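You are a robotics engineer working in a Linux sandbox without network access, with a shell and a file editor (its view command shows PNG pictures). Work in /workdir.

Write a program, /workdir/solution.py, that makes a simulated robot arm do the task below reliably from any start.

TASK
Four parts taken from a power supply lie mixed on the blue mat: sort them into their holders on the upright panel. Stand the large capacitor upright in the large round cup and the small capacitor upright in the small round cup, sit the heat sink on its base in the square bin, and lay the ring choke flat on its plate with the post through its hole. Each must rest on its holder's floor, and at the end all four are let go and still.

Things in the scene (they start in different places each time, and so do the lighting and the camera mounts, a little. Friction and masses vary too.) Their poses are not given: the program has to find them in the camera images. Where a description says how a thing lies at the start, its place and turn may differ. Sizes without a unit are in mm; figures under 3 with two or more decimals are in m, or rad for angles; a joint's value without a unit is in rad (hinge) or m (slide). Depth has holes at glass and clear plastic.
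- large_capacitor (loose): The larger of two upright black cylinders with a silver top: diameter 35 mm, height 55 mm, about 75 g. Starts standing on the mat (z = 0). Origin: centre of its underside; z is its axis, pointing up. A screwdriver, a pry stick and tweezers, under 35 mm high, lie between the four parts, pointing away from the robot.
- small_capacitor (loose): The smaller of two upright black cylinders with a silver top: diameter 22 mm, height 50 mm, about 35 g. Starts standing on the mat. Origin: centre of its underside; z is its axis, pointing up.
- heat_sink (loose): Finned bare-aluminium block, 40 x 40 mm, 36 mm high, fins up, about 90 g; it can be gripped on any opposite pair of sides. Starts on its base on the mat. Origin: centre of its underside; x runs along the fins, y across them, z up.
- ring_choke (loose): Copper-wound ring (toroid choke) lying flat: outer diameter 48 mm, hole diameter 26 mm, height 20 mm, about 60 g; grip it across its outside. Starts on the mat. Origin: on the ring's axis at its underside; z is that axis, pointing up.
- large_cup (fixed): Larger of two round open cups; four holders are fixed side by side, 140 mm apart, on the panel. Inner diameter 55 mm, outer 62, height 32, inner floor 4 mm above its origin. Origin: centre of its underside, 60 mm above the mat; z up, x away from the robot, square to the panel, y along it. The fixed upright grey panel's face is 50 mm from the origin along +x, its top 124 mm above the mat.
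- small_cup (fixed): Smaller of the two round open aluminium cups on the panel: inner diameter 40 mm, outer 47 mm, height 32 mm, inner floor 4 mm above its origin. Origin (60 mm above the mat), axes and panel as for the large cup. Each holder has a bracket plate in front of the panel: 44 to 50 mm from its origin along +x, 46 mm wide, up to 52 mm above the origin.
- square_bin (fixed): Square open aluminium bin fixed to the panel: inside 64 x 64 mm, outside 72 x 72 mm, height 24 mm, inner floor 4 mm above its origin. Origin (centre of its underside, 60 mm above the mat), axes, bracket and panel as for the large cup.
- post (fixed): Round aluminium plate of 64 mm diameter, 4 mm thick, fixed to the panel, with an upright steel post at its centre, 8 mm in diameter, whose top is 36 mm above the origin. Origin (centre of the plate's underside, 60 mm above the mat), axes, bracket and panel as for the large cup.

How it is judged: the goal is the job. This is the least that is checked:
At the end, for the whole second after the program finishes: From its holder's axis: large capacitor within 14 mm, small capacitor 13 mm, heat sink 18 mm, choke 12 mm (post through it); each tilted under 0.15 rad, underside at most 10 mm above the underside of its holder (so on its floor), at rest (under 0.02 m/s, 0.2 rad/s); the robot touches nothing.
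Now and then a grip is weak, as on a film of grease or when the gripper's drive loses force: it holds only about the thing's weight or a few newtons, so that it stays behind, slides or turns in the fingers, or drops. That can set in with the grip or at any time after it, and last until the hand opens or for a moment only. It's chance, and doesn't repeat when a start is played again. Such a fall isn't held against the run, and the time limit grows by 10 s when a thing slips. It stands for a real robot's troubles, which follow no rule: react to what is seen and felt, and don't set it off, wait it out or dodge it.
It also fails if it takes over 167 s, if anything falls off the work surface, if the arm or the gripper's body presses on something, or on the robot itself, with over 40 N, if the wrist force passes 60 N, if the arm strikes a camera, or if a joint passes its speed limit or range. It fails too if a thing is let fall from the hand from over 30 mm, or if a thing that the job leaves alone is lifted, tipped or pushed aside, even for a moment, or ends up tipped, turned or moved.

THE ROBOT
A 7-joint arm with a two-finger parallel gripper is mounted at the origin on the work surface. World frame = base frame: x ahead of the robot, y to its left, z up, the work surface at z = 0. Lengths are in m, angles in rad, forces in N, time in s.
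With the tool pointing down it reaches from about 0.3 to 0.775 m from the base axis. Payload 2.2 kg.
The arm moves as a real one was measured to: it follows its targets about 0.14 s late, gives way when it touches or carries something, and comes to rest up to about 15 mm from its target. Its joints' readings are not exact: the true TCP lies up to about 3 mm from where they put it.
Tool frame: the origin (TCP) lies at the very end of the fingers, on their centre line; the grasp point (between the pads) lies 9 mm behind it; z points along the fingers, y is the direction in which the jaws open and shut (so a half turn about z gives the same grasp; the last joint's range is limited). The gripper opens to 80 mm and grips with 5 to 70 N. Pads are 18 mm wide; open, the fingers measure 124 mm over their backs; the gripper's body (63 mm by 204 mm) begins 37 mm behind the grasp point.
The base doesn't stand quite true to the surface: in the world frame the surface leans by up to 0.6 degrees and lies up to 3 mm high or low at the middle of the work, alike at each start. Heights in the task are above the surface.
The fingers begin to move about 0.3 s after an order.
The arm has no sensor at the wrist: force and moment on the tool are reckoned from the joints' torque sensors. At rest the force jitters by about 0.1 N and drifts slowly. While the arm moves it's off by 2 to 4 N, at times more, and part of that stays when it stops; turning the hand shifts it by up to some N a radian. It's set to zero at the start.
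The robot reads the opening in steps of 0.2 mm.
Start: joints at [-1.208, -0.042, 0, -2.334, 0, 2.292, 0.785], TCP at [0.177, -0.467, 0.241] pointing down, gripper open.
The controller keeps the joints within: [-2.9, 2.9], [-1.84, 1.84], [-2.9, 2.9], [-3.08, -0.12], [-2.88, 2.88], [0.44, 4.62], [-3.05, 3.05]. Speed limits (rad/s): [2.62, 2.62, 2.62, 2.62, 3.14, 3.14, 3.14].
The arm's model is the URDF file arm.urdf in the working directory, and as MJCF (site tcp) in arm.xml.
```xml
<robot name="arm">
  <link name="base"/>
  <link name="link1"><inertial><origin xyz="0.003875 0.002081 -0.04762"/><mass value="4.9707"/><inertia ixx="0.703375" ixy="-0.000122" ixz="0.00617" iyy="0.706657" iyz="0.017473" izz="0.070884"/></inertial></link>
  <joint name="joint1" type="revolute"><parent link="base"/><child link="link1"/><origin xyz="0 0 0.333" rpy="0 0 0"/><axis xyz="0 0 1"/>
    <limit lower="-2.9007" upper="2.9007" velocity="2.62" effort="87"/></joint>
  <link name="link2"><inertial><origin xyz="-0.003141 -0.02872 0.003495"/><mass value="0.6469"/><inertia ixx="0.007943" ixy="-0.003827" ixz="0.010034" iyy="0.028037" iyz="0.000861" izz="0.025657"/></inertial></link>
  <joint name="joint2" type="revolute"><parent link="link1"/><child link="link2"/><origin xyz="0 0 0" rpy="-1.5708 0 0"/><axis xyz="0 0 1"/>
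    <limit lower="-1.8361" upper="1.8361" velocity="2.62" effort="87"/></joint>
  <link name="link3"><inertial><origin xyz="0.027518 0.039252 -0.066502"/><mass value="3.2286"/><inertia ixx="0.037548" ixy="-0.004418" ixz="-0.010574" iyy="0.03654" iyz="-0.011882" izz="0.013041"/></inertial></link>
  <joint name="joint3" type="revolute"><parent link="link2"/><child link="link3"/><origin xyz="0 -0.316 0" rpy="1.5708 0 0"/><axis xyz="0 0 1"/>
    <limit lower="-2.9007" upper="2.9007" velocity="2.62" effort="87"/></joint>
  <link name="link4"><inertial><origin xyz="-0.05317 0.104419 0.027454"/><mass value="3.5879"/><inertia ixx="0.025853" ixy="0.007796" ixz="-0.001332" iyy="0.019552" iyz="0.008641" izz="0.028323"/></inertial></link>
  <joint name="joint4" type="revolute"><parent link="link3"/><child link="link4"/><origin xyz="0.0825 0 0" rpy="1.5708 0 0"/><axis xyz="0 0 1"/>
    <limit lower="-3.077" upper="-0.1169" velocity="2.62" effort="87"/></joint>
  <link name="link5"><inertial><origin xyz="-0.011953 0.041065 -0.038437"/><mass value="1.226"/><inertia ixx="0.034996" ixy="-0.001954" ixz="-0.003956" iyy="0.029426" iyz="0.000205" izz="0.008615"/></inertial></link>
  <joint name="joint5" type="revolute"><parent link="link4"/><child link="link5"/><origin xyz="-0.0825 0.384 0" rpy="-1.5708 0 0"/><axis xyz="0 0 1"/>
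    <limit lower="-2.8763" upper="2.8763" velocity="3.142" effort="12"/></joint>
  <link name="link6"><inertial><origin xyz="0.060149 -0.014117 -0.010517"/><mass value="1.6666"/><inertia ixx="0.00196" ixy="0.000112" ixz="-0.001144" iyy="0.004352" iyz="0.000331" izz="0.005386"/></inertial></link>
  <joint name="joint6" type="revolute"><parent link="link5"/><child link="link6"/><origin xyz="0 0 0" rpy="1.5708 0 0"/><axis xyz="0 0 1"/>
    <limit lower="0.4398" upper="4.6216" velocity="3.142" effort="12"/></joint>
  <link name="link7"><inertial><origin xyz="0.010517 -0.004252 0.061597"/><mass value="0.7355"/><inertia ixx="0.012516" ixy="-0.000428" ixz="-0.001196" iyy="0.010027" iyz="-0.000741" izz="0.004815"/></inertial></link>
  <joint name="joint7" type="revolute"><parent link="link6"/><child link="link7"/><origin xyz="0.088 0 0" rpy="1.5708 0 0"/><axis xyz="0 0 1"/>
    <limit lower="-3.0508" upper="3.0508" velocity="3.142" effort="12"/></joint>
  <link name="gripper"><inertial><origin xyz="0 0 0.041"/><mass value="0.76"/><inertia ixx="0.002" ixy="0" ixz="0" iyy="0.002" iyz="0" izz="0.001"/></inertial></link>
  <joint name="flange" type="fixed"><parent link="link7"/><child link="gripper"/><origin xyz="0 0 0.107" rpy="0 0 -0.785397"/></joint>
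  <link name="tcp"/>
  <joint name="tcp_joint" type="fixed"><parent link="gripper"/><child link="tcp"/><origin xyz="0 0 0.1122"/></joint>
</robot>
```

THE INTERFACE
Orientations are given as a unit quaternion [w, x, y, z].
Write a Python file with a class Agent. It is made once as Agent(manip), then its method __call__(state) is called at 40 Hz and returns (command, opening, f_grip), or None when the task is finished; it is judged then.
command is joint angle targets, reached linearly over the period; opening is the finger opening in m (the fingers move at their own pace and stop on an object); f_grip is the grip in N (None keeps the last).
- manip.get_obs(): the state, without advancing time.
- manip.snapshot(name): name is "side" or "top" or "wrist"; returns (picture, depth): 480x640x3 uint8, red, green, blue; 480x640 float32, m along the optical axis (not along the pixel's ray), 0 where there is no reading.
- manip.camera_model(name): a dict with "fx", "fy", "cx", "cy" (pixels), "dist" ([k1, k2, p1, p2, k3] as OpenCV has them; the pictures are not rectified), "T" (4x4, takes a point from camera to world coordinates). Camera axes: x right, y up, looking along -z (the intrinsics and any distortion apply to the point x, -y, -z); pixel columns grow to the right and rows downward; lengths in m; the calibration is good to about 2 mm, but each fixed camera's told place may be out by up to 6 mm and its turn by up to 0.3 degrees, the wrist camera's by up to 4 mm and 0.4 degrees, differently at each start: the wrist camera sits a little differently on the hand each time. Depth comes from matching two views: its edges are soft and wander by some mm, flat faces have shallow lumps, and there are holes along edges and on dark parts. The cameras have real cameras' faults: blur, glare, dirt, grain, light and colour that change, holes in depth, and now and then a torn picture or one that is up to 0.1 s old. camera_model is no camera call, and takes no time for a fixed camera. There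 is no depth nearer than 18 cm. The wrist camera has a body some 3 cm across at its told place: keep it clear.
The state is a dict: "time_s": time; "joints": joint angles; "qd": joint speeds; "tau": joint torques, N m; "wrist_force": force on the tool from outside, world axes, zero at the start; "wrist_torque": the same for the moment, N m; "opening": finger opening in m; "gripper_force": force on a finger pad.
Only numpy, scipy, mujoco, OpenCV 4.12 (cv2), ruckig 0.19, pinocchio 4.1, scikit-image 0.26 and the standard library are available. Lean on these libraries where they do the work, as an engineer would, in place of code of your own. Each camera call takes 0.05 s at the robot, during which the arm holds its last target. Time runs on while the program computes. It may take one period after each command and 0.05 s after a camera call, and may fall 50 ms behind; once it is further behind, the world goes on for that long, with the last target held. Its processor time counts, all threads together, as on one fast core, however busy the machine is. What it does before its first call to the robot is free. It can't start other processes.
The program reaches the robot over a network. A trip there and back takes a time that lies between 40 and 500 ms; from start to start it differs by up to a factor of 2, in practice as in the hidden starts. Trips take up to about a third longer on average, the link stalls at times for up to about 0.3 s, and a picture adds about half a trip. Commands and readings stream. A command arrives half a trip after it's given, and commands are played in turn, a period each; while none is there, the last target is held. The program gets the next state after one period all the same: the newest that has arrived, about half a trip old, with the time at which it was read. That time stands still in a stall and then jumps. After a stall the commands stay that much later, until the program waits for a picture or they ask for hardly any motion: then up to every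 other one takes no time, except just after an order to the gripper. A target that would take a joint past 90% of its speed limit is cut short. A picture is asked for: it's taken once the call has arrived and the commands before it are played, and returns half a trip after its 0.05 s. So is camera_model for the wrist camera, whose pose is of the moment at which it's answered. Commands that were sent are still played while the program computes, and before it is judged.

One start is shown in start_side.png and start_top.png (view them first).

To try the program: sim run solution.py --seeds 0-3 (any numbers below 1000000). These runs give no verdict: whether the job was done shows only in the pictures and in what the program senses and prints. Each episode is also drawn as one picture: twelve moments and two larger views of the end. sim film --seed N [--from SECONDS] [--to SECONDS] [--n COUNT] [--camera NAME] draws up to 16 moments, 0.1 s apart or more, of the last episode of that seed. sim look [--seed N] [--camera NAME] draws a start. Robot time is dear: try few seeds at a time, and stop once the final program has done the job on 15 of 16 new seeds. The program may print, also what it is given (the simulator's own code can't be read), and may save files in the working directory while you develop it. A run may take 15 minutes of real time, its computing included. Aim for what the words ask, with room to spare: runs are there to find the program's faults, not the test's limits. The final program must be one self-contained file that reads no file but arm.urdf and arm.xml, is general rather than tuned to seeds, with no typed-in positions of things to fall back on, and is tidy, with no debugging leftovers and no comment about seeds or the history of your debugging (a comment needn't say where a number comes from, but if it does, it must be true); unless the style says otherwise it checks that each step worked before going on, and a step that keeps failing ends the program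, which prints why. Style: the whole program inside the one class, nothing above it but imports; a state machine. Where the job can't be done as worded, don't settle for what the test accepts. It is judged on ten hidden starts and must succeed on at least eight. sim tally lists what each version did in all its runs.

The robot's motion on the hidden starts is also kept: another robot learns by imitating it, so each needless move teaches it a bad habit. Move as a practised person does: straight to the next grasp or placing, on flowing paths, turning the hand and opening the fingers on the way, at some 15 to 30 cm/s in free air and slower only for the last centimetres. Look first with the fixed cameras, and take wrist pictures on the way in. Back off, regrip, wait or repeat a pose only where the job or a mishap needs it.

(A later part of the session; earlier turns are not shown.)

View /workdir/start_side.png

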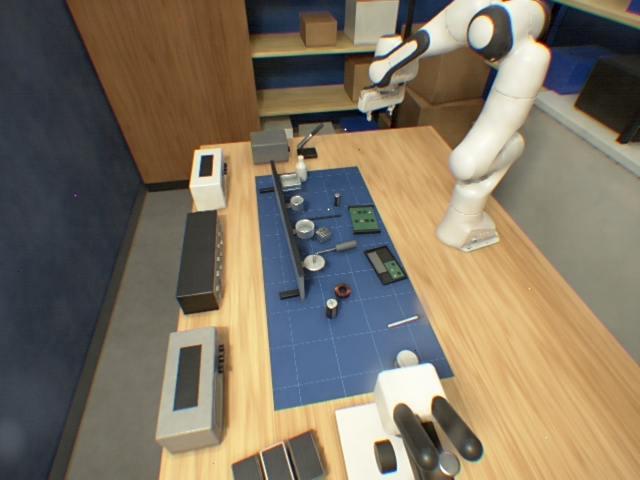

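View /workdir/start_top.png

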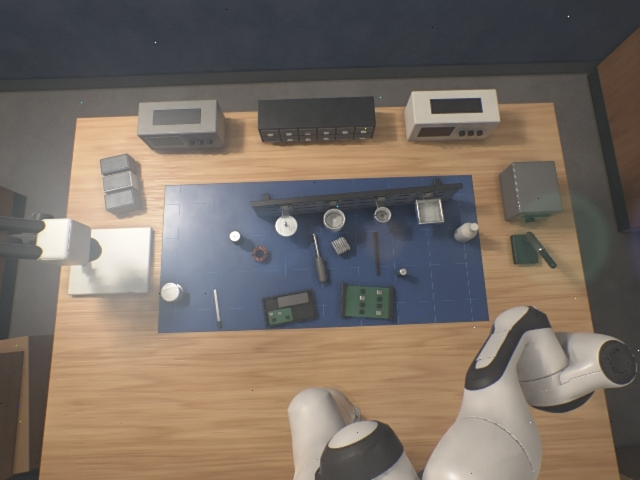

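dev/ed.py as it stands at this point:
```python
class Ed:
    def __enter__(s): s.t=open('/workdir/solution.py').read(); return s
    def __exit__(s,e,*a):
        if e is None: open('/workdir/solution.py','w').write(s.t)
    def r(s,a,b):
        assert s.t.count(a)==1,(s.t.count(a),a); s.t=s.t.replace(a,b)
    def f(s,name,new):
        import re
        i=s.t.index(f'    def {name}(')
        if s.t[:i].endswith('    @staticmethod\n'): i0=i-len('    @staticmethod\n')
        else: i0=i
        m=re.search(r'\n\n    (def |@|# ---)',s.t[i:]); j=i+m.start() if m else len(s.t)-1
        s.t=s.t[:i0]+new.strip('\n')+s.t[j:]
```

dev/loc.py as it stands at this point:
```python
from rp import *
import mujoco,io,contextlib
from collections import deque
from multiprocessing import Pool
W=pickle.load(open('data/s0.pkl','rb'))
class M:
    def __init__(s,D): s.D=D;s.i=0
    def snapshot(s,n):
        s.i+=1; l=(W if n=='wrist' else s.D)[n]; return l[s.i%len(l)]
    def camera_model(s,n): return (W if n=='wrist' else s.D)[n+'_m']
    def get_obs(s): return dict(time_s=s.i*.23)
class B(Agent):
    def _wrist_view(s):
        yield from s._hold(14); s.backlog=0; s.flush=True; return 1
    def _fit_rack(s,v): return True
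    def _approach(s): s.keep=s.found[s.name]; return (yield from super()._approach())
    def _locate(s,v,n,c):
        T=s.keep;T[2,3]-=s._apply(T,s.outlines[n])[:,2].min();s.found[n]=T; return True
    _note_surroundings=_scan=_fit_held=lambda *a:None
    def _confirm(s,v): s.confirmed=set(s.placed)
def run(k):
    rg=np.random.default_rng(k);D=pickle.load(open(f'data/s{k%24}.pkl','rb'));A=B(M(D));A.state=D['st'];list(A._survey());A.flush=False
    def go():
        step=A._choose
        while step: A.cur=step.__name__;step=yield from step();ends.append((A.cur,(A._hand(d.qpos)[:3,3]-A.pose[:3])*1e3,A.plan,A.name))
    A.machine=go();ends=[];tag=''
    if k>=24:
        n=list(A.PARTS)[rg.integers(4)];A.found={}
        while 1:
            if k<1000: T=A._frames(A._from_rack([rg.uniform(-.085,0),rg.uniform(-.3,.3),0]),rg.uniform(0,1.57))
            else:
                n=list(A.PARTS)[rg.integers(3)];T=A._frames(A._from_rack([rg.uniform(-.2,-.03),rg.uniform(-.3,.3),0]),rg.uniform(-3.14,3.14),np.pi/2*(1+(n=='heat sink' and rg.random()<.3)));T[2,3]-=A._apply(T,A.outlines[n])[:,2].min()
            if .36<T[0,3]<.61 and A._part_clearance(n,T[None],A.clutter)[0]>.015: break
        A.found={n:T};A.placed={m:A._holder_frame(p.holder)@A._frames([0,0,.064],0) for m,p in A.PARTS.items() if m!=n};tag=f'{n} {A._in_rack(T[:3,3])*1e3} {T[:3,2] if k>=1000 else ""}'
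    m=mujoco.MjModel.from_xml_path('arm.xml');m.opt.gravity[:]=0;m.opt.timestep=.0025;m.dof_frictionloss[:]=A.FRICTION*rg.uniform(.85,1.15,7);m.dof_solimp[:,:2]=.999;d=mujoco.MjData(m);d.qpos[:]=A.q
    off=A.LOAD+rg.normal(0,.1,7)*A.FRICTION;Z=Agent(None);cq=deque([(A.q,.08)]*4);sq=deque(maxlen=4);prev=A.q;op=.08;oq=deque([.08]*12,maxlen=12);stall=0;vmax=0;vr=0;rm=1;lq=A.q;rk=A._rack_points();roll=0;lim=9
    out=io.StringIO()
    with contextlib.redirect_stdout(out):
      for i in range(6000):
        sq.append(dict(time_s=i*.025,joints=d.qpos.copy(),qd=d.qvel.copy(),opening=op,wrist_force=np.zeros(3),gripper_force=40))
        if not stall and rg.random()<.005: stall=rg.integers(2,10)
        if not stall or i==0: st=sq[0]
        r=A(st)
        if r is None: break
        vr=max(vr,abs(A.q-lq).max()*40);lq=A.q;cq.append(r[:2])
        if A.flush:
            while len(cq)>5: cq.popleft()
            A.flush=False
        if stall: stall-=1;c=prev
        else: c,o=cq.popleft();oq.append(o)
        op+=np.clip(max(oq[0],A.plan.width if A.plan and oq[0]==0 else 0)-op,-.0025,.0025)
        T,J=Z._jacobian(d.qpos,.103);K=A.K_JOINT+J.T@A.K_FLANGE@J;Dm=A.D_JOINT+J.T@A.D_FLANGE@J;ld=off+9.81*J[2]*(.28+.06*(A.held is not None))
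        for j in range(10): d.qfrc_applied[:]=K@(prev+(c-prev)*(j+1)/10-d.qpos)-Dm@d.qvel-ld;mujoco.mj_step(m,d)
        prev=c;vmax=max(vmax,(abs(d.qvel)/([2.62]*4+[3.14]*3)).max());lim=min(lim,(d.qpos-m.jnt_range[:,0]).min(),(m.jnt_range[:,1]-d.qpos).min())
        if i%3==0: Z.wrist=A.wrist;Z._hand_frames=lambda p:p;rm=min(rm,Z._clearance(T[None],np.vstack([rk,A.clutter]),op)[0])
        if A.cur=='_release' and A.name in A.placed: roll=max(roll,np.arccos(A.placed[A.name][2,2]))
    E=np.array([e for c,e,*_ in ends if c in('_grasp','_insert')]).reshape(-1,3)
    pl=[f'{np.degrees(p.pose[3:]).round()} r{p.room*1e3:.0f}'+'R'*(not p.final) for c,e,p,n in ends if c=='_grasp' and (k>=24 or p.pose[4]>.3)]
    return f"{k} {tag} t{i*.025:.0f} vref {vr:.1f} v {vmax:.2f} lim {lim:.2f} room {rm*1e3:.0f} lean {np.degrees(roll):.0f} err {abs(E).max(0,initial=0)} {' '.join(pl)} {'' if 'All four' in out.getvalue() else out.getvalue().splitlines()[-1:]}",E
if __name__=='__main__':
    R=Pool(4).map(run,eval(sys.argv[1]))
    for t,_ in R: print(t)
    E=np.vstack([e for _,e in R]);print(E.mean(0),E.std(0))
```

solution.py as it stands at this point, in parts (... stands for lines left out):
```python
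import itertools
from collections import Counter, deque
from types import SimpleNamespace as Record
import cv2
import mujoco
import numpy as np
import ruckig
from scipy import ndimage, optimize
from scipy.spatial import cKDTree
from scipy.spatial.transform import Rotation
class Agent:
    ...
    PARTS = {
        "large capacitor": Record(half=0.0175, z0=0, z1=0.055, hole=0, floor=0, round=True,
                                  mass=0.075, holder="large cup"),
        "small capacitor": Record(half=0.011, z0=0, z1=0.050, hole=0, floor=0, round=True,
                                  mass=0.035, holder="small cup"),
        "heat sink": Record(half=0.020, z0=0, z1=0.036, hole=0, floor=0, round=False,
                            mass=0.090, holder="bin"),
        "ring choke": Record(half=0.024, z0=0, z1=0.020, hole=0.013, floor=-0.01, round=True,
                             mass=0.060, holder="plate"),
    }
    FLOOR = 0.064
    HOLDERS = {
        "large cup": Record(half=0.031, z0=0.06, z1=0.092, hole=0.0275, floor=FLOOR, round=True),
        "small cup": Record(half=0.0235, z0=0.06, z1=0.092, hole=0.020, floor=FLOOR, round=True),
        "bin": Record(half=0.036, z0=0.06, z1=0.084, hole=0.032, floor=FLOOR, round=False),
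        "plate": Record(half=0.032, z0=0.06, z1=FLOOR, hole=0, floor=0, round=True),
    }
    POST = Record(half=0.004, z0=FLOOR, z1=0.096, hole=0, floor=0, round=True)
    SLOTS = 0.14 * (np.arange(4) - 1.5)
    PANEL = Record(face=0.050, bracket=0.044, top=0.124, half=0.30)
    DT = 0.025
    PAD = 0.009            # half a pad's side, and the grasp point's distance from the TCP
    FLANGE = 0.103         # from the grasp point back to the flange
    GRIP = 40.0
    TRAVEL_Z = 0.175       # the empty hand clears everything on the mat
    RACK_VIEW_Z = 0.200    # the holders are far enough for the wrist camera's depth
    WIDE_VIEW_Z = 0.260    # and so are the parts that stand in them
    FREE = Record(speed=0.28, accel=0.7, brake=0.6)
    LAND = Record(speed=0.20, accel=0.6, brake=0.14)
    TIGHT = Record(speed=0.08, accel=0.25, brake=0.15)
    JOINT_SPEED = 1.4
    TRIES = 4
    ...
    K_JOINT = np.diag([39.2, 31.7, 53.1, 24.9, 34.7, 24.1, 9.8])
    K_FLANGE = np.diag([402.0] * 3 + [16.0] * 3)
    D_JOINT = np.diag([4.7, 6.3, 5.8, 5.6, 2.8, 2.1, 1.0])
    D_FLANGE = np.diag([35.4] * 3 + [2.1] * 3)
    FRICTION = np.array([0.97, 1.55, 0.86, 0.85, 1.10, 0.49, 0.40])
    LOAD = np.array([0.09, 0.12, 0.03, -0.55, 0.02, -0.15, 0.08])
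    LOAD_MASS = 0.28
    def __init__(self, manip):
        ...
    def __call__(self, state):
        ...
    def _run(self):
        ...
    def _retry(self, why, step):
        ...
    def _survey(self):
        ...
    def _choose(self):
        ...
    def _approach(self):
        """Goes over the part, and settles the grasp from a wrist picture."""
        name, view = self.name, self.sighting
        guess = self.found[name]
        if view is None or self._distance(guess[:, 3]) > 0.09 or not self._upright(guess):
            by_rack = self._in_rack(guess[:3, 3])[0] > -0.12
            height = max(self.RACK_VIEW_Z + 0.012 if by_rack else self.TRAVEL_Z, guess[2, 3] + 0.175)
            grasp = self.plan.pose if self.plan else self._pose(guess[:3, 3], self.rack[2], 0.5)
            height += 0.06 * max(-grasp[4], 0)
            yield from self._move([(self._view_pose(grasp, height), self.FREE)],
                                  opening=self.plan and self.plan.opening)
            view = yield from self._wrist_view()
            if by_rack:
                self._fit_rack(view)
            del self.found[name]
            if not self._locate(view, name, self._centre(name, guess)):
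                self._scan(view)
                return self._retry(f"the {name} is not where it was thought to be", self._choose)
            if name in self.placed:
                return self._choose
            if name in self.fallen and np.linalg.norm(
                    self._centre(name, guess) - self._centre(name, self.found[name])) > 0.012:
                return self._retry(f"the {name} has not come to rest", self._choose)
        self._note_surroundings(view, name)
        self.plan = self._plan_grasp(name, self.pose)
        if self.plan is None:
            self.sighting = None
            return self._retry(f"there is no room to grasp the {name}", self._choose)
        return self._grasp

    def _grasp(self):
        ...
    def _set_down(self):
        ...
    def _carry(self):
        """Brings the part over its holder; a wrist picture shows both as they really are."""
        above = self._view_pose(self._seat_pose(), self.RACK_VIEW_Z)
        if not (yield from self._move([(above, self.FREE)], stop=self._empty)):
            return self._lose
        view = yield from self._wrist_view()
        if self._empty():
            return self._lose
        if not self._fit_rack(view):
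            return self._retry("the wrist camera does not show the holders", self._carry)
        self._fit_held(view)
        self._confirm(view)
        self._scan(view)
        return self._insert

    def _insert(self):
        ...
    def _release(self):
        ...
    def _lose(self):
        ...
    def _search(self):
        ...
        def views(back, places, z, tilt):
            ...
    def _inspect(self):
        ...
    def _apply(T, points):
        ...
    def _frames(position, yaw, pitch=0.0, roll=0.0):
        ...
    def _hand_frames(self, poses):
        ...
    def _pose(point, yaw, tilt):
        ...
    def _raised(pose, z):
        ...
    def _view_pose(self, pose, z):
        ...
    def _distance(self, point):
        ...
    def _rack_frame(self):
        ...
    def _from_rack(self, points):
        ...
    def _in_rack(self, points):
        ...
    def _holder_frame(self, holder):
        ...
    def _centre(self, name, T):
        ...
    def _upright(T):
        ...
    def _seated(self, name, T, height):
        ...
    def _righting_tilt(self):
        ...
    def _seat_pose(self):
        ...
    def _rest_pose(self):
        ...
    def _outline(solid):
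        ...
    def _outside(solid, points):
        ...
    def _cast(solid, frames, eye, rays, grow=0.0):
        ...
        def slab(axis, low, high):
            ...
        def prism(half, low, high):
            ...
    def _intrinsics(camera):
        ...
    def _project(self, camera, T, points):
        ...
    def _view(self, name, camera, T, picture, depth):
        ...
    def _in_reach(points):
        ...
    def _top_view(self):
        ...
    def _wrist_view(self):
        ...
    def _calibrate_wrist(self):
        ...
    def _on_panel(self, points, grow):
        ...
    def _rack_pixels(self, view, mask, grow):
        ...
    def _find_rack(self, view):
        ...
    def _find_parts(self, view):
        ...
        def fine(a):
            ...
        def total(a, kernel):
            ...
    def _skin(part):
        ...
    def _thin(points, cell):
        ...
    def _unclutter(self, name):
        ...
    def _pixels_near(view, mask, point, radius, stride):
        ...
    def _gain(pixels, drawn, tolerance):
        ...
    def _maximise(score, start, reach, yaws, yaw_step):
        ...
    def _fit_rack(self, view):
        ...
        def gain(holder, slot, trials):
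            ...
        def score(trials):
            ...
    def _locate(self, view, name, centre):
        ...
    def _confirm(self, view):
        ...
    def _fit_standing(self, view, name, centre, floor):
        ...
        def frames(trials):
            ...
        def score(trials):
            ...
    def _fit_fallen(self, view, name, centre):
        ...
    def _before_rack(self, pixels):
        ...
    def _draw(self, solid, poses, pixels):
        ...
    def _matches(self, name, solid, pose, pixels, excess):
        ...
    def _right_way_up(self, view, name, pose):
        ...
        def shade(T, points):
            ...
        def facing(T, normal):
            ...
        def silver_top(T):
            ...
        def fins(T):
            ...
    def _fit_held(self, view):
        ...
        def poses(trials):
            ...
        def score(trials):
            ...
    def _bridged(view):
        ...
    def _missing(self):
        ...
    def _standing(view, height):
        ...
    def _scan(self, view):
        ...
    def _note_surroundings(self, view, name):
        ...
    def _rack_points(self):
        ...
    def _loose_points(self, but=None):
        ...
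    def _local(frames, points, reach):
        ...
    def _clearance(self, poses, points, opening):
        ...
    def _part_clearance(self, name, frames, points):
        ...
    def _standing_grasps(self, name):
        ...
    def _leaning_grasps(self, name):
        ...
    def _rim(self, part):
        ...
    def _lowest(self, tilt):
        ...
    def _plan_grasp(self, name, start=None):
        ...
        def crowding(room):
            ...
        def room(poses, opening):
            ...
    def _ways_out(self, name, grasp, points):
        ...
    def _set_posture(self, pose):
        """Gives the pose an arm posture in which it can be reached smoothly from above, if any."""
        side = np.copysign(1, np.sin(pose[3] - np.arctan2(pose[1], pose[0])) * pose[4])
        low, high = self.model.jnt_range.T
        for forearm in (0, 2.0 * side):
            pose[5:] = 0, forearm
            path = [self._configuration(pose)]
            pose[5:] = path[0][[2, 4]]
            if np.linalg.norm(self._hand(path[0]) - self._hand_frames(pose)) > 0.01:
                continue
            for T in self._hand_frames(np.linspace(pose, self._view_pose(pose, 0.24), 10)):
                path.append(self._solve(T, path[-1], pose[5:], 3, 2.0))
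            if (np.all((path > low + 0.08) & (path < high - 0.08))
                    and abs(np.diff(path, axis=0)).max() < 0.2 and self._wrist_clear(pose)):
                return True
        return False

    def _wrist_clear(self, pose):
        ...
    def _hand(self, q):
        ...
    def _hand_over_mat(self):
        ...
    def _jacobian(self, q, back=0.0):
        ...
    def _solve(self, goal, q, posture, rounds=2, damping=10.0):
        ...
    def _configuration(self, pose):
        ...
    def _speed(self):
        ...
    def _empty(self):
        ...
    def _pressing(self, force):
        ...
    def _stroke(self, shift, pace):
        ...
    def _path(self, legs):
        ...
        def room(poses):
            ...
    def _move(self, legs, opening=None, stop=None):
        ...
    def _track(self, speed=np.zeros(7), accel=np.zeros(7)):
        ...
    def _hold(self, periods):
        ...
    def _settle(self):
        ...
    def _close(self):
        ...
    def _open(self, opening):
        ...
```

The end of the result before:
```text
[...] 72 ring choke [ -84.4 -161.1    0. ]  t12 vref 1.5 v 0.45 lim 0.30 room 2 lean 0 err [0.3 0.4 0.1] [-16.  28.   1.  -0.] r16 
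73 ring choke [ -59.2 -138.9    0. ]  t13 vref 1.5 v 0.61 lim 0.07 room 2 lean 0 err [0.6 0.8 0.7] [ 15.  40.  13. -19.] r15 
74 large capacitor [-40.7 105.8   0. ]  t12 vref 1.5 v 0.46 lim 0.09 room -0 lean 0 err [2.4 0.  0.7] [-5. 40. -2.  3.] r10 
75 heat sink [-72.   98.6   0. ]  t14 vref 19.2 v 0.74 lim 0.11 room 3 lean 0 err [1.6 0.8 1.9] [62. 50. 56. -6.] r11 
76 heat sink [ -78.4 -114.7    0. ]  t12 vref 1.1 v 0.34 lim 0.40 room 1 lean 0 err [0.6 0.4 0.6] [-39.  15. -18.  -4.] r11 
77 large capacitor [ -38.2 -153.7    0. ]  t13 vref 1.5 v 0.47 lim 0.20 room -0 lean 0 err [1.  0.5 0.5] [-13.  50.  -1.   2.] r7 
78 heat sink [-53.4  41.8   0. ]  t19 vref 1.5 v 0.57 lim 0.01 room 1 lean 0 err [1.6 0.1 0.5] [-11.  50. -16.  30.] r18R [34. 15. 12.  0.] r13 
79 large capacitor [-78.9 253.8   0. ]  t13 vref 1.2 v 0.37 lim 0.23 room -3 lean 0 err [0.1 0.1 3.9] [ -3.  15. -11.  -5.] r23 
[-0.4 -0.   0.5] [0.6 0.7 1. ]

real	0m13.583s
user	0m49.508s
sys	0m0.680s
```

```bash
cd /workdir; cat > dev/e.py <<'E'
from ed import Ed
import re
with Ed() as e:
    e.f('_view_pose','''
    def _aloft(self, pose, z):
        """The pose raised into free air, leaning less if the arm would otherwise fold up."""
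        pose = self._raised(pose, z)
        heading = np.array([np.cos(pose[3]), np.sin(pose[3])])
        while pose[4] > 0.3:
            reach = 0.21 * np.sin(pose[4]) + 0.088 * np.cos(pose[4]) * np.cos(pose[6])
            if np.linalg.norm(pose[:2] - reach * heading) > 0.275:
                break
            pose[4] -= 0.02
        return pose

    def _view_pose(self, pose, z):
        """The pose at height z from which the wrist camera has a clear view of `pose`."""
        back = 0.8 * (z - pose[2]) * np.sin(pose[4])
        back = np.clip(back, -0.03, max(np.hypot(*pose[:2]) - 0.44, 0))
        view = pose.copy()
        view[:2] -= back * np.array([np.cos(pose[3]), np.sin(pose[3])])
        return self._aloft(view, z)
''')
    e.t,n=re.subn(r'self\._raised\(([\w.]+), self\.(RACK_VIEW_Z|TRAVEL_Z|WIDE_VIEW_Z|pose\[2\])',r'self._aloft(\1, self.\2',e.t);print(n)
    e.r("if np.linalg.norm(self._hand(path[0]) - self._hand_frames(pose)) > 0.01:","if abs(pose[5]) > 0.75 or abs(self._hand(path[0]) - self._hand_frames(pose)).max() > 0.005:")
E
python dev/e.py; sed -i "s/if i%3==0: Z/if i%3==0 and not(T[2,3]<.125 and A.name and np.hypot(*(T[:2,3]-A._holder_frame(A.PARTS[A.name].holder)[:2,3]))<.015 and T[2,3]>.07): Z/" dev/loc.py
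export OMP_NUM_THREADS=1; python dev/loc.py 'range(0,300)' > /tmp/o; cat > dev/flt.py <<'E'
import re
L=open('/tmp/o').read().splitlines()
for l in L:
    m=re.search(r'vref (\S+) v (\S+) lim (\S+) room (\S+) lean (\S+)',l)
    if not m or float(m[1])>2.2 or float(m[3])<.08 or float(m[4])<2 or float(m[5])>2 or 'Giv' in l: print(l)
print(len(L),sum('R' in l for l in L))
E
python dev/flt.py; python dev/loc.py 'range(1000,1050)' > /tmp/o;python dev/flt.py
```

```text
6
0  t41 vref 1.3 v 0.42 lim 0.51 room -1 lean 0 err [0.7 1.5 3.7]  
1  t41 vref 1.5 v 0.62 lim 0.25 room 1 lean 0 err [1.5 2.7 2.6] [ 15.  50.  30. -32.] r12 
2  t41 vref 1.3 v 0.47 lim 0.23 room 0 lean 0 err [0.9 1.3 2. ] [-5. 28. -5.  3.] r11 
3  t42 vref 1.4 v 0.45 lim 0.47 room 1 lean 0 err [0.6 0.9 1.6]  
5  t39 vref 1.1 v 0.43 lim 0.50 room 1 lean 0 err [0.7 1.7 2.3]  
6  t40 vref 1.3 v 0.42 lim 0.47 room 1 lean 0 err [0.8 1.2 2. ]  
7  t40 vref 1.4 v 0.54 lim 0.44 room 1 lean 0 err [0.5 1.1 1. ] [-13.  28.   5.  -2.] r15 
8  t39 vref 1.5 v 0.59 lim 0.20 room 1 lean 0 err [0.8 1.  1.3] [  0.  28. -10.  11.] r20 
9  t41 vref 1.0 v 0.39 lim 0.47 room 1 lean 0 err [0.8 1.5 1.7]  
10  t40 vref 1.5 v 0.46 lim 0.14 room -0 lean 0 err [0.6 1.  1.1] [ 15.  40.  15. -23.] r28 
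11  t40 vref 12.9 v 0.72 lim 0.12 room -2 lean 0 err [0.8 1.2 4.2] [-45.  28. -43.   5.] r-1 ['Giving up: cannot find the small capacitor.']
12  t41 vref 1.2 v 0.39 lim 0.68 room 1 lean 0 err [0.4 0.7 1. ]  
15  t38 vref 0.9 v 0.35 lim 0.44 room 1 lean 0 err [0.4 1.1 1.7]  
16  t39 vref 1.4 v 0.48 lim 0.24 room 0 lean 0 err [0.9 1.6 2.3] [-12.  40.  -8.  11.] r11 
17  t40 vref 0.9 v 0.32 lim 0.66 room -0 lean 0 err [0.7 2.1 3. ]  
18  t42 vref 1.5 v 0.60 lim 0.19 room 1 lean 0 err [1.2 0.7 2.8] [ 15.  50.  14. -37.] r13 
19  t40 vref 1.0 v 0.37 lim 0.16 room 2 lean 0 err [0.7 1.2 1. ]  ['Giving up: cannot find the ring choke.']
20  t39 vref 1.2 v 0.39 lim 0.43 room -1 lean 0 err [0.7 1.2 0.9]  
22  t40 vref 1.5 v 0.55 lim 0.23 room -0 lean 0 err [1.1 2.5 2.8] [15. 50. -2.  6.] r13 
31 heat sink [-79.2 103.6   0. ]  t14 vref 1.5 v 0.48 lim 0.02 room 11 lean 0 err [0.8 0.3 1.8] [ 43.  50.  39. -27.] r14 
33 ring choke [-36.7 244.9   0. ]  t14 vref 1.5 v 0.45 lim 0.01 room 13 lean 0 err [1.2 0.5 0.5] [ 3. 50. -9. 18.] r12 
40 heat sink [-26.1 265.2   0. ]  t14 vref 1.5 v 0.46 lim 0.01 room 9 lean 0 err [1.1 0.7 1.4] [ 5. 50. -6. 14.] r12 
42 large capacitor [-47.7 215.2   0. ]  t14 vref 1.7 v 0.68 lim 0.01 room 14 lean 0 err [0.8 2.1 1.1] [ -5.  40. -41.  12.] r15 
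46 heat sink [ -78.4 -136.5    0. ]  t12 vref 1.5 v 0.53 lim 0.02 room 10 lean 0 err [0.9 0.4 0.8] [-34.  50. -16.  36.] r10 
47 large capacitor [-20.9 -20.9   0. ]  t19 vref 1.5 v 0.46 lim 0.05 room 9 lean 0 err [1.7 0.9 1.1] [-5. 50. -4. 11.] r8R [-5. 15. -6. -0.] r28 
57 large capacitor [-45.2 204.7   0. ]  t14 vref 1.5 v 0.46 lim 0.02 room 9 lean 0 err [1.6 0.1 1.3] [ 3. 50. -6. 13.] r9 
58 heat sink [ -10.2 -154.1    0. ]  t4 vref 0.6 v 0.24 lim 0.35 room 92 lean 0 err [0. 0. 0.]  ['Giving up: there is no room to grasp the heat sink, 5 times.']
62 small capacitor [-21.4 168.4   0. ]  t13 vref 1.5 v 0.46 lim 0.02 room 6 lean 0 err [1.2 0.3 1.6] [14. 60.  0. -4.] r5 
68 small capacitor [-12.9 104.1   0. ]  t20 vref 1.5 v 0.45 lim 0.01 room 4 lean 0 err [1.6 0.4 0.3] [  0.  50. -11.  23.] r3R [  0.  15. -11.  -2.] r15 
69 large capacitor [-40.2 219.    0. ]  t13 vref 1.5 v 0.67 lim 0.03 room 10 lean 0 err [0.7 1.5 1. ] [ -5.  40. -41.   7.] r14 
71 ring choke [-40.2 156.6   0. ]  t14 vref 1.6 v 0.63 lim 0.05 room 14 lean 0 err [0.4 0.7 0.4] [ -5.  40. -29.  14.] r15 
78 heat sink [-53.4  41.8   0. ]  t19 vref 1.5 v 0.57 lim 0.01 room 21 lean 0 err [1.6 0.1 0.5] [-11.  50. -16.  30.] r18R [34. 15. 12.  0.] r13 
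83 heat sink [-81.2  77.5   0. ]  t13 vref 1.5 v 0.46 lim 0.03 room 14 lean 0 err [0.6 1.7 0.1] [ 28.  40.  13. -21.] r15 
89 ring choke [-19.6 138.7   0. ]  t14 vref 1.5 v 0.47 lim 0.01 room 8 lean 0 err [1.1 0.4 2.1] [-2. 50. -7. 17.] r8 
90 heat sink [-27.   11.1   0. ]  t28 vref 1.5 v 0.52 lim 0.02 room 9 lean 0 err [1.7 0.5 0.9] [-7. 50. -7. 23.] r9R [-7.  0. -0. -0.] r11R [37.  0. -0. -0.] r17 
91 heat sink [ -7.6 191.6   0. ]  t5 vref 0.7 v 0.28 lim 0.13 room 97 lean 0 err [0. 0. 0.]  ['Giving up: there is no room to grasp the heat sink, 5 times.']
93 ring choke [-38.8 -24.4   0. ]  t14 vref 1.5 v 0.50 lim 0.04 room 15 lean 0 err [1.7 0.7 0.5] [-5. 50. -6. 17.] r14 
94 large capacitor [-18.  133.2   0. ]  t20 vref 1.5 v 0.46 lim 0.01 room 7 lean 0 err [1.4 0.5 0.6] [  2.  50. -12.  24.] r6R [  2.  15. -12.  -2.] r16 
95 small capacitor [  -7.4 -164.3    0. ]  t20 vref 1.5 v 0.46 lim 0.17 room -1 lean 0 err [0.9 0.5 2.1] [-5. 50.  3. -8.] r-2R [-5. 15.  4.  0.] r14 
96 ring choke [-39.8 110.9   0. ]  t14 vref 1.5 v 0.46 lim 0.01 room 8 lean 0 err [1.4 0.7 0.2] [ -6.  50. -11.  22.] r15 
97 large capacitor [-48.3  11.7   0. ]  t12 vref 1.5 v 0.59 lim 0.01 room 12 lean 0 err [0.6 1.8 0.9] [ -5.  40. -14.  20.] r14 
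102 small capacitor [-35.2 194.3   0. ]  t21 vref 1.6 v 0.69 lim 0.01 room 11 lean 0 err [0.9 0.5 1. ] [ -2.  50. -35.  23.] r12R [-32.   0.  -0.  -0.] r12 
107 large capacitor [-44.4   1.6   0. ]  t13 vref 1.5 v 0.46 lim 0.02 room 4 lean 0 err [0.7 0.8 0.7] [-25.  60.   1.  37.] r7 
109 heat sink [-13.5 150.    0. ]  t5 vref 0.7 v 0.26 lim 0.20 room 112 lean 0 err [0. 0. 0.]  ['Giving up: there is no room to grasp the heat sink, 5 times.']
110 heat sink [-41.4 127.5   0. ]  t21 vref 1.5 v 0.50 lim 0.02 room 14 lean 0 err [1.9 0.7 1.9] [ 0. 50. -5. 12.] r14R [45. 15. 21.  2.] r14 
112 large capacitor [-13.2 179.2   0. ]  t19 vref 1.5 v 0.47 lim 0.02 room 9 lean 0 err [1.1 0.5 0.5] [-12.  50. -12.  26.] r8R [-12.  15. -12.  -2.] r18 
115 heat sink [-33.7  26.5   0. ]  t12 vref 1.5 v 0.52 lim 0.02 room 10 lean 0 err [0.5 0.7 0.7] [-16.  40. -24.  22.] r14 
124 ring choke [-35.  -34.3   0. ]  t13 vref 1.5 v 0.45 lim 0.05 room 11 lean 0 err [1.1 0.7 1.2] [-6. 50. -5. 11.] r13 
138 heat sink [-18.2  36.3   0. ]  t19 vref 1.5 v 0.53 lim 0.02 room 9 lean 0 err [1.4 0.4 0.7] [-6. 50. -8. 24.] r8R [ -6.  15. -14.   2.] r23 
140 heat sink [-32.2 124.3   0. ]  t20 vref 1.5 v 0.51 lim 0.02 room 4 lean 0 err [1.6 0.2 0.9] [20. 50.  1. -2.] r3R [20. 15. -1. -0.] r22 
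145 heat sink [-62.2 222.2   0. ]  t13 vref 1.7 v 0.59 lim 0.01 room 23 lean 0 err [1.4 1.3 2.4] [ 19.  28. -16.   6.] r23 
150 heat sink [-26.7 139.4   0. ]  t5 vref 0.7 v 0.28 lim 0.16 room 117 lean 0 err [0. 0. 0.]  ['Giving up: there is no room to grasp the heat sink, 5 times.']
151 heat sink [-54.4 125.6   0. ]  t21 vref 1.5 v 0.45 lim 0.02 room 17 lean 0 err [1.8 0.5 2.3] [17. 50.  2. -5.] r12R [-28.  15. -21.  -5.] r24 
165 heat sink [-35.9 162.5   0. ]  t13 vref 1.6 v 0.65 lim 0.03 room 11 lean 0 err [0.6 0.7 1.5] [ -5.  40. -37.  12.] r13 
166 ring choke [-70.6 123.2   0. ]  t13 vref 1.5 v 0.47 lim 0.01 room 15 lean 0 err [0.4 0.2 2.8] [  2.  40. -15.  17.] r15 
167 ring choke [-29.8  44.5   0. ]  t13 vref 1.5 v 0.47 lim 0.03 room 3 lean 0 err [1.  0.6 0.4] [ 5. 50. -2.  6.] r3 
170 ring choke [ -3.5 215.5   0. ]  t5 vref 0.7 v 0.26 lim 0.19 room 108 lean 0 err [0. 0. 0.]  ['Giving up: there is no room to grasp the ring choke, 5 times.']
171 ring choke [-47.2 235.9   0. ]  t15 vref 1.5 v 0.49 lim 0.01 room 15 lean 0 err [1.2 1.4 0.5] [  1.  50. -18.  27.] r17 
176 large capacitor [-72.4 259.    0. ]  t13 vref 1.4 v 0.44 lim 0.07 room 20 lean 0 err [0.3 0.4 0.3] [-17.  15. -23.  -8.] r12 
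188 small capacitor [-23.8 202.5   0. ]  t14 vref 1.5 v 0.48 lim 0.00 room 4 lean 0 err [1.5 0.8 0.5] [ 0. 60. -0. 42.] r4 
193 heat sink [-63.6 122.3   0. ]  t13 vref 1.5 v 0.46 lim 0.01 room 15 lean 0 err [0.6 0.7 1. ] [ 12.  40. -10.  14.] r15 
197 ring choke [-57.7 231.1   0. ]  t13 vref 1.5 v 0.45 lim 0.02 room 19 lean 0 err [0.6 0.6 0.3] [  7.  50. -15.  22.] r15 
201 small capacitor [-38.9 233.3   0. ]  t14 vref 1.5 v 0.46 lim 0.01 room 7 lean 0 err [1.7 1.  1. ] [-7. 60. -3. 36.] r7 
209 heat sink [-35.4 111.9   0. ]  t13 vref 1.5 v 0.45 lim 0.02 room 8 lean 0 err [1.2 0.9 0.9] [ 1. 50. -4. 10.] r15 
217 heat sink [-23.4 138.6   0. ]  t28 vref 2.3 v 0.71 lim 0.01 room 10 lean 0 err [1.5 0.9 0.3] [14. 50. -6. 15.] r9R [14. 15. -9.  1.] r16R [-31.   0.  -0.  -0.] r45 
220 ring choke [-69.7 237.8   0. ]  t14 vref 1.4 v 0.56 lim 0.03 room 19 lean 0 err [2.4 0.9 2.1] [  4.  40. -28.  11.] r16 
221 small capacitor [-62.7 241.5   0. ]  t13 vref 1.5 v 0.47 lim 0.06 room 12 lean 0 err [0.9 1.5 2.4] [17. 40. -9.  7.] r14 
222 small capacitor [-39.8  33.2   0. ]  t13 vref 1.4 v 0.46 lim 0.03 room 7 lean 0 err [1.  0.6 1.7] [ 8. 50. -1.  3.] r11 
224 ring choke [-63.5  68.6   0. ]  t13 vref 1.5 v 0.54 lim 0.02 room 19 lean 0 err [1.5 0.5 0.2] [ 33.  50.   7. -28.] r17 
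228 heat sink [-46.7   0.5   0. ]  t21 vref 1.5 v 0.55 lim 0.07 room 11 lean 0 err [0.5 1.5 2. ] [-20.  50. -15.  28.] r11R [25. 15. 13.  1.] r22 
229 heat sink [  -7.1 -296.2    0. ]  t12 vref 1.5 v 0.46 lim 0.59 room -1 lean 0 err [0.3 0.7 0.8] [27. 28. 28. 14.] r-1 
231 large capacitor [ -11.  -207.3    0. ]  t12 vref 1.5 v 0.46 lim 0.20 room 1 lean 0 err [1.1 0.7 0.3] [ -5.  50.   5. -11.] r5 
239 ring choke [-64.3 128.3   0. ]  t13 vref 1.5 v 0.46 lim 0.03 room 12 lean 0 err [1.3 0.7 0.5] [15. 40. -2.  3.] r12 
246 heat sink [-57.9 169.7   0. ]  t20 vref 1.5 v 0.46 lim 0.02 room 9 lean 0 err [1.  0.9 0.7] [20. 50. -2.  5.] r8R [-25.   0.  -0.  -0.] r20 
254 small capacitor [-40.5 149.5   0. ]  t12 vref 1.5 v 0.45 lim 0.02 room 9 lean 0 err [0.6 1.  1.9] [14. 50.  2. -5.] r14 
255 large capacitor [-44.4 167.1   0. ]  t13 vref 1.5 v 0.63 lim 0.06 room 8 lean 0 err [1.8 0.9 1.2] [ -5.  40. -34.  12.] r10 
257 ring choke [-13.2  30.6   0. ]  t21 vref 1.5 v 0.55 lim 0.03 room 3 lean 0 err [1.3 0.7 2.1] [-22.  50. -16.  30.] r2R [-32.   0.  -0.  -0.] r13 
258 heat sink [-10.4 153.4   0. ]  t5 vref 0.8 v 0.29 lim 0.09 room 97 lean 0 err [0. 0. 0.]  ['Giving up: there is no room to grasp the heat sink, 5 times.']
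259 large capacitor [-39.4  83.3   0. ]  t13 vref 1.5 v 0.47 lim 0.01 room 9 lean 0 err [1.5 0.9 0.2] [ -5.  50. -11.  26.] r13 
260 ring choke [-26.2 120.8   0. ]  t15 vref 1.5 v 0.47 lim 0.01 room 9 lean 0 err [1.  0.4 1.1] [  0.  50. -12.  25.] r7 
266 small capacitor [-45.8 247.6   0. ]  t13 vref 1.9 v 0.73 lim 0.02 room 9 lean 0 err [0.6 0.6 0.7] [-15.  40. -31.  21.] r10 
272 large capacitor [-54.8  92.1   0. ]  t11 vref 1.5 v 0.46 lim 0.07 room 13 lean 0 err [0.8 2.1 0.4] [13. 28. -1.  1.] r15 
280 small capacitor [-23.1 161.6   0. ]  t13 vref 1.5 v 0.48 lim 0.06 room 8 lean 0 err [1.  0.8 0.3] [-2. 60. -1. 12.] r7 
282 ring choke [-70.  133.8   0. ]  t13 vref 1.5 v 0.64 lim 0.01 room 19 lean 0 err [1.2 1.5 1.2] [  5.  40. -14.  18.] r16 
294 large capacitor [-39.4  83.4   0. ]  t13 vref 1.5 v 0.45 lim 0.01 room 9 lean 0 err [1.  0.6 0.7] [-2. 60. -3. 27.] r9 
298 small capacitor [-32.  -26.6   0. ]  t12 vref 1.5 v 0.47 lim 0.07 room 9 lean 0 err [1.2 0.5 0.4] [-14.  50.  -7.  18.] r9 
[-0.4 -0.   0.4] [0.5 0.7 0.9]
301 46
1000 small capacitor [-97.3 -17.4  11. ] [-0.3 -1.   0. ] t13 vref 1.5 v 0.45 lim 0.48 room -3 lean 0 err [0.6 0.2 1.3] [-107.  -45.   39.   26.] r-2 
1002 small capacitor [-139.3  148.6   11. ] [ 0.8 -0.6  0. ] t44 vref 1.9 v 0.60 lim 0.07 room 13 lean 0 err [0.3 0.4 0.6] [-40.  20. -34.  -6.] r21R [27.  0. -0. -0.] r14R [27.  0. -0. -0.] r13R [27.  0. -0. -0.] r13R [27.  0. -0. -0.] r13R ['Giving up: the small capacitor needs another grip, 5 times.']
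1003 heat sink [-77.1 -95.7  20. ] [0.8 0.6 0. ] t45 vref 1.5 v 0.53 lim 0.20 room 4 lean 0 err [1.5 0.4 1.2] [ 35.  40.   0. 118.] r4R [-5. 20. -0.  0.] r18R [-5. 20.  0. -0.] r16R [-5. 20. -0.  0.] r17R [-5. 20. -0.  0.] r17R ['Giving up: the heat sink needs another grip, 5 times.']
1005 large capacitor [ -41.8 -127.6   17.5] [0.6 0.8 0. ] t4 vref 0.7 v 0.26 lim 0.20 room 105 lean 0 err [0. 0. 0.]  ['Giving up: there is no room to grasp the large capacitor, 5 times.']
1006 small capacitor [ -97.9 -121.3   11. ] [-0.1 -1.   0. ] t44 vref 1.4 v 0.44 lim 0.53 room 2 lean 0 err [0.4 0.3 0.8] [-94.   0.  -0.  -0.] r2R [-9.  0. -0. -0.] r20R [-9.  0. -0. -0.] r20R [-9.  0. -0. -0.] r20R [-9.  0. -0. -0.] r20R ['Giving up: the small capacitor needs another grip, 5 times.']
1007 large capacitor [-61.3  85.8  17.5] [-0.3 -0.9  0. ] t5 vref 0.7 v 0.27 lim 0.15 room 135 lean 0 err [0. 0. 0.]  ['Giving up: there is no room to grasp the large capacitor, 5 times.']
1010 heat sink [-73.2 -54.3  36. ] [ 0.  0. -1.] t26 vref 2.2 v 0.70 lim 0.34 room -6 lean 0 err [0.3 0.6 1.4] [ 23.  40.  -1. 109.] r7R [-112.  -33.   38.   22.] r16 
1016 large capacitor [-124.7  -87.8   17.5] [0.9 0.5 0. ] t43 vref 1.5 v 0.47 lim 0.18 room 9 lean 0 err [0.5 0.3 0.9] [ 29.  40.  -1. 129.] r6R [-12.   0.  -0.  -0.] r21R [-12.   0.  -0.  -0.] r20R [-12.   0.  -0.  -0.] r20R [-12.   0.  -0.  -0.] r20R ['Giving up: the large capacitor needs another grip, 5 times.']
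1017 heat sink [-60.4 283.5  36. ] [ 0.  0. -1.] t46 vref 1.4 v 0.45 lim 0.38 room 14 lean 0 err [0.8 0.9 1. ] [126.   0.  -0.  -0.] r14R [23.  0. -0. -0.] r27R [23.  0. -0. -0.] r27R [23.  0. -0. -0.] r28R [23.  0. -0. -0.] r27R ['Giving up: the heat sink needs another grip, 5 times.']
1019 small capacitor [ -80.2 -138.7   11. ] [-0.8 -0.6  0. ] t21 vref 1.5 v 0.47 lim 0.32 room -28 lean 0 err [0.6 0.1 0.8] [36. 40. -3. 99.] r18R [-15.   0.  -0.  -0.] r16 
1021 small capacitor [-186.3  294.9   11. ] [-0.8 -0.7  0. ] t17 vref 1.5 v 0.46 lim 0.02 room 15 lean 0 err [0.9 2.3 1.2] [221. -33.   7. -11.] r54 
1022 large capacitor [-43.9  53.9  17.5] [0.6 0.8 0. ] t5 vref 0.7 v 0.25 lim 0.25 room 94 lean 0 err [0. 0. 0.]  ['Giving up: there is no room to grasp the large capacitor, 5 times.']
1023 small capacitor [-46.  245.8  11. ] [0. 1. 0.] t16 vref 1.5 v 0.53 lim 0.44 room -1 lean 1 err [1.2 3.  1.5] [ 89. -33. -13. -14.] r0 
1025 heat sink [ -93.1 -202.7   36. ] [ 0. -0. -1.] t51 vref 1.6 v 0.50 lim 0.38 room -2 lean 0 err [0.3 0.6 1.5] [ 3. 20. 19. -1.] r12R [-25.  20.  -0.   0.] r25R [-25.  20.  -0.   0.] r24R [-25.  20.  -0.   0.] r25R [-25.  20.   0.  -0.] r24R ['Giving up: the heat sink needs another grip, 5 times.']
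1026 large capacitor [ -98.8 -183.3   17.5] [-1.  -0.2  0. ] t21 vref 1.5 v 0.58 lim 0.07 room -25 lean 0 err [0.3 0.1 1. ] [ 13.  40.  16. -27.] r17R [-35.   0.  -0.  -0.] r16 
1027 heat sink [-31.4 -84.4  36. ] [-0. -0. -1.] t4 vref 0.7 v 0.26 lim 0.21 room 102 lean 0 err [0. 0. 0.]  ['Giving up: there is no room to grasp the heat sink, 5 times.']
1028 small capacitor [-32.4 -34.1  11. ] [0.5 0.8 0. ] t5 vref 0.7 v 0.26 lim 0.21 room 116 lean 0 err [0. 0. 0.]  ['Giving up: there is no room to grasp the small capacitor, 5 times.']
1030 large capacitor [-195.7  187.7   17.5] [0.9 0.5 0. ] t43 vref 0.9 v 0.33 lim 0.17 room 24 lean 0 err [0.4 0.2 1.1] [27.  0. -0. -0.] r30R [32.  0. -0. -0.] r25R [31.  0. -0. -0.] r25R [31.  0. -0. -0.] r24R [31.  0. -0. -0.] r24R ['Giving up: the large capacitor needs another grip, 5 times.']
1031 heat sink [-38.4  97.3  36. ] [ 0.  0. -1.] t5 vref 0.7 v 0.28 lim 0.20 room 114 lean 0 err [0. 0. 0.]  ['Giving up: there is no room to grasp the heat sink, 5 times.']
1033 heat sink [-51.6 252.4  20. ] [0.7 0.7 0. ] t6 vref 0.9 v 0.37 lim 0.01 room 113 lean 0 err [0. 0. 0.]  ['Giving up: there is no room to grasp the heat sink, 5 times.']
1037 large capacitor [-147.5   65.4   17.5] [ 1.  -0.3  0. ] t47 vref 1.6 v 0.59 lim 0.40 room -5 lean 0 err [0.4 0.3 1.8] [164.   0.  -0.  -0.] r31R [100. -45. -39. -25.] r8R [100. -45. -39. -26.] r8R [100. -45. -39. -26.] r7R [100. -45. -39. -26.] r7R ['Giving up: the large capacitor needs another grip, 5 times.']
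1039 heat sink [-118.3   32.3   20. ] [-0.1  1.   0. ] t14 vref 1.5 v 0.45 lim 0.61 room -0 lean 0 err [0.6 0.5 1.2] [ 94. -45. -33. -28.] r1 
1040 heat sink [-67.1 127.   36. ] [ 0.  0. -1.] t45 vref 1.6 v 0.48 lim 0.16 room -0 lean 0 err [1.5 0.3 2.5] [ 156.  -45.    0. -114.] r-1R [21.  0. -0. -0.] r13R [20.  0. -0. -0.] r13R [20.  0. -0. -0.] r13R [20.  0. -0. -0.] r13R ['Giving up: the heat sink needs another grip, 5 times.']
1041 heat sink [-131.7  230.3   20. ] [ 0.9 -0.3  0. ] t44 vref 1.5 v 0.54 lim 0.18 room 21 lean 0 err [0.5 0.5 1.6] [-20.  20. -25.  -0.] r21R [21. 20. -0.  0.] r30R [20. 20. -0.  0.] r30R [21. 20. -0.  0.] r30R [20. 20. -0.  0.] r30R ['Giving up: the heat sink needs another grip, 5 times.']
1042 small capacitor [-100.6   20.9   11. ] [0.8 0.6 0. ] t43 vref 1.5 v 0.50 lim 0.14 room 0 lean 0 err [0.7 0.8 1.3] [ 37.  40.  -1. 128.] r2R [ 0. 20. -0.  0.] r18R [ 0. 20.  0. -0.] r18R [ 0. 20. -0.  0.] r18R [ 0. 20. -0.  0.] r18R ['Giving up: the small capacitor needs another grip, 5 times.']
1043 large capacitor [-182.6  -61.1   17.5] [-0.7  0.7  0. ] t25 vref 1.5 v 0.55 lim 0.22 room -10 lean 0 err [1.3 0.6 1. ] [-48.   0.  -0.  -0.] r9R [-103.  -33.   43.   19.] r17 
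1045 heat sink [-148.6  131.7   20. ] [0.9 0.4 0. ] t44 vref 1.4 v 0.46 lim 0.26 room 11 lean 0 err [0.4 1.2 1.7] [21.  0. -0. -0.] r20R [10.  0. -0. -0.] r12R [10. 20.  0. -0.] r13R [10.  0. -0. -0.] r11R [10. 20.  0. -0.] r13R ['Giving up: the heat sink needs another grip, 5 times.']
1046 large capacitor [-61.7  93.   17.5] [ 1.  -0.2  0. ] t44 vref 1.5 v 0.46 lim 0.11 room -0 lean 0 err [0.9 0.5 2.4] [-11.  40. -15.  15.] r-1R [11.  0. -0. -0.] r20R [11.  0. -0. -0.] r19R [11.  0. -0. -0.] r19R [11.  0. -0. -0.] r19R ['Giving up: the large capacitor needs another grip, 5 times.']
1049 large capacitor [-107.   166.6   17.5] [0.1 1.  0. ] t45 vref 1.5 v 0.46 lim 0.20 room -2 lean 0 err [0.9 0.3 1.7] [ 83.  40. -11.  86.] r0R [20. 20.  0. -0.] r18R [20. 20.  0. -0.] r18R [20. 20.  0. -0.] r18R [20. 20.  0. -0.] r18R ['Giving up: the large capacitor needs another grip, 5 times.']
[-0.4 -0.1  0.6] [0.4 0.5 0.8]
51 24
```

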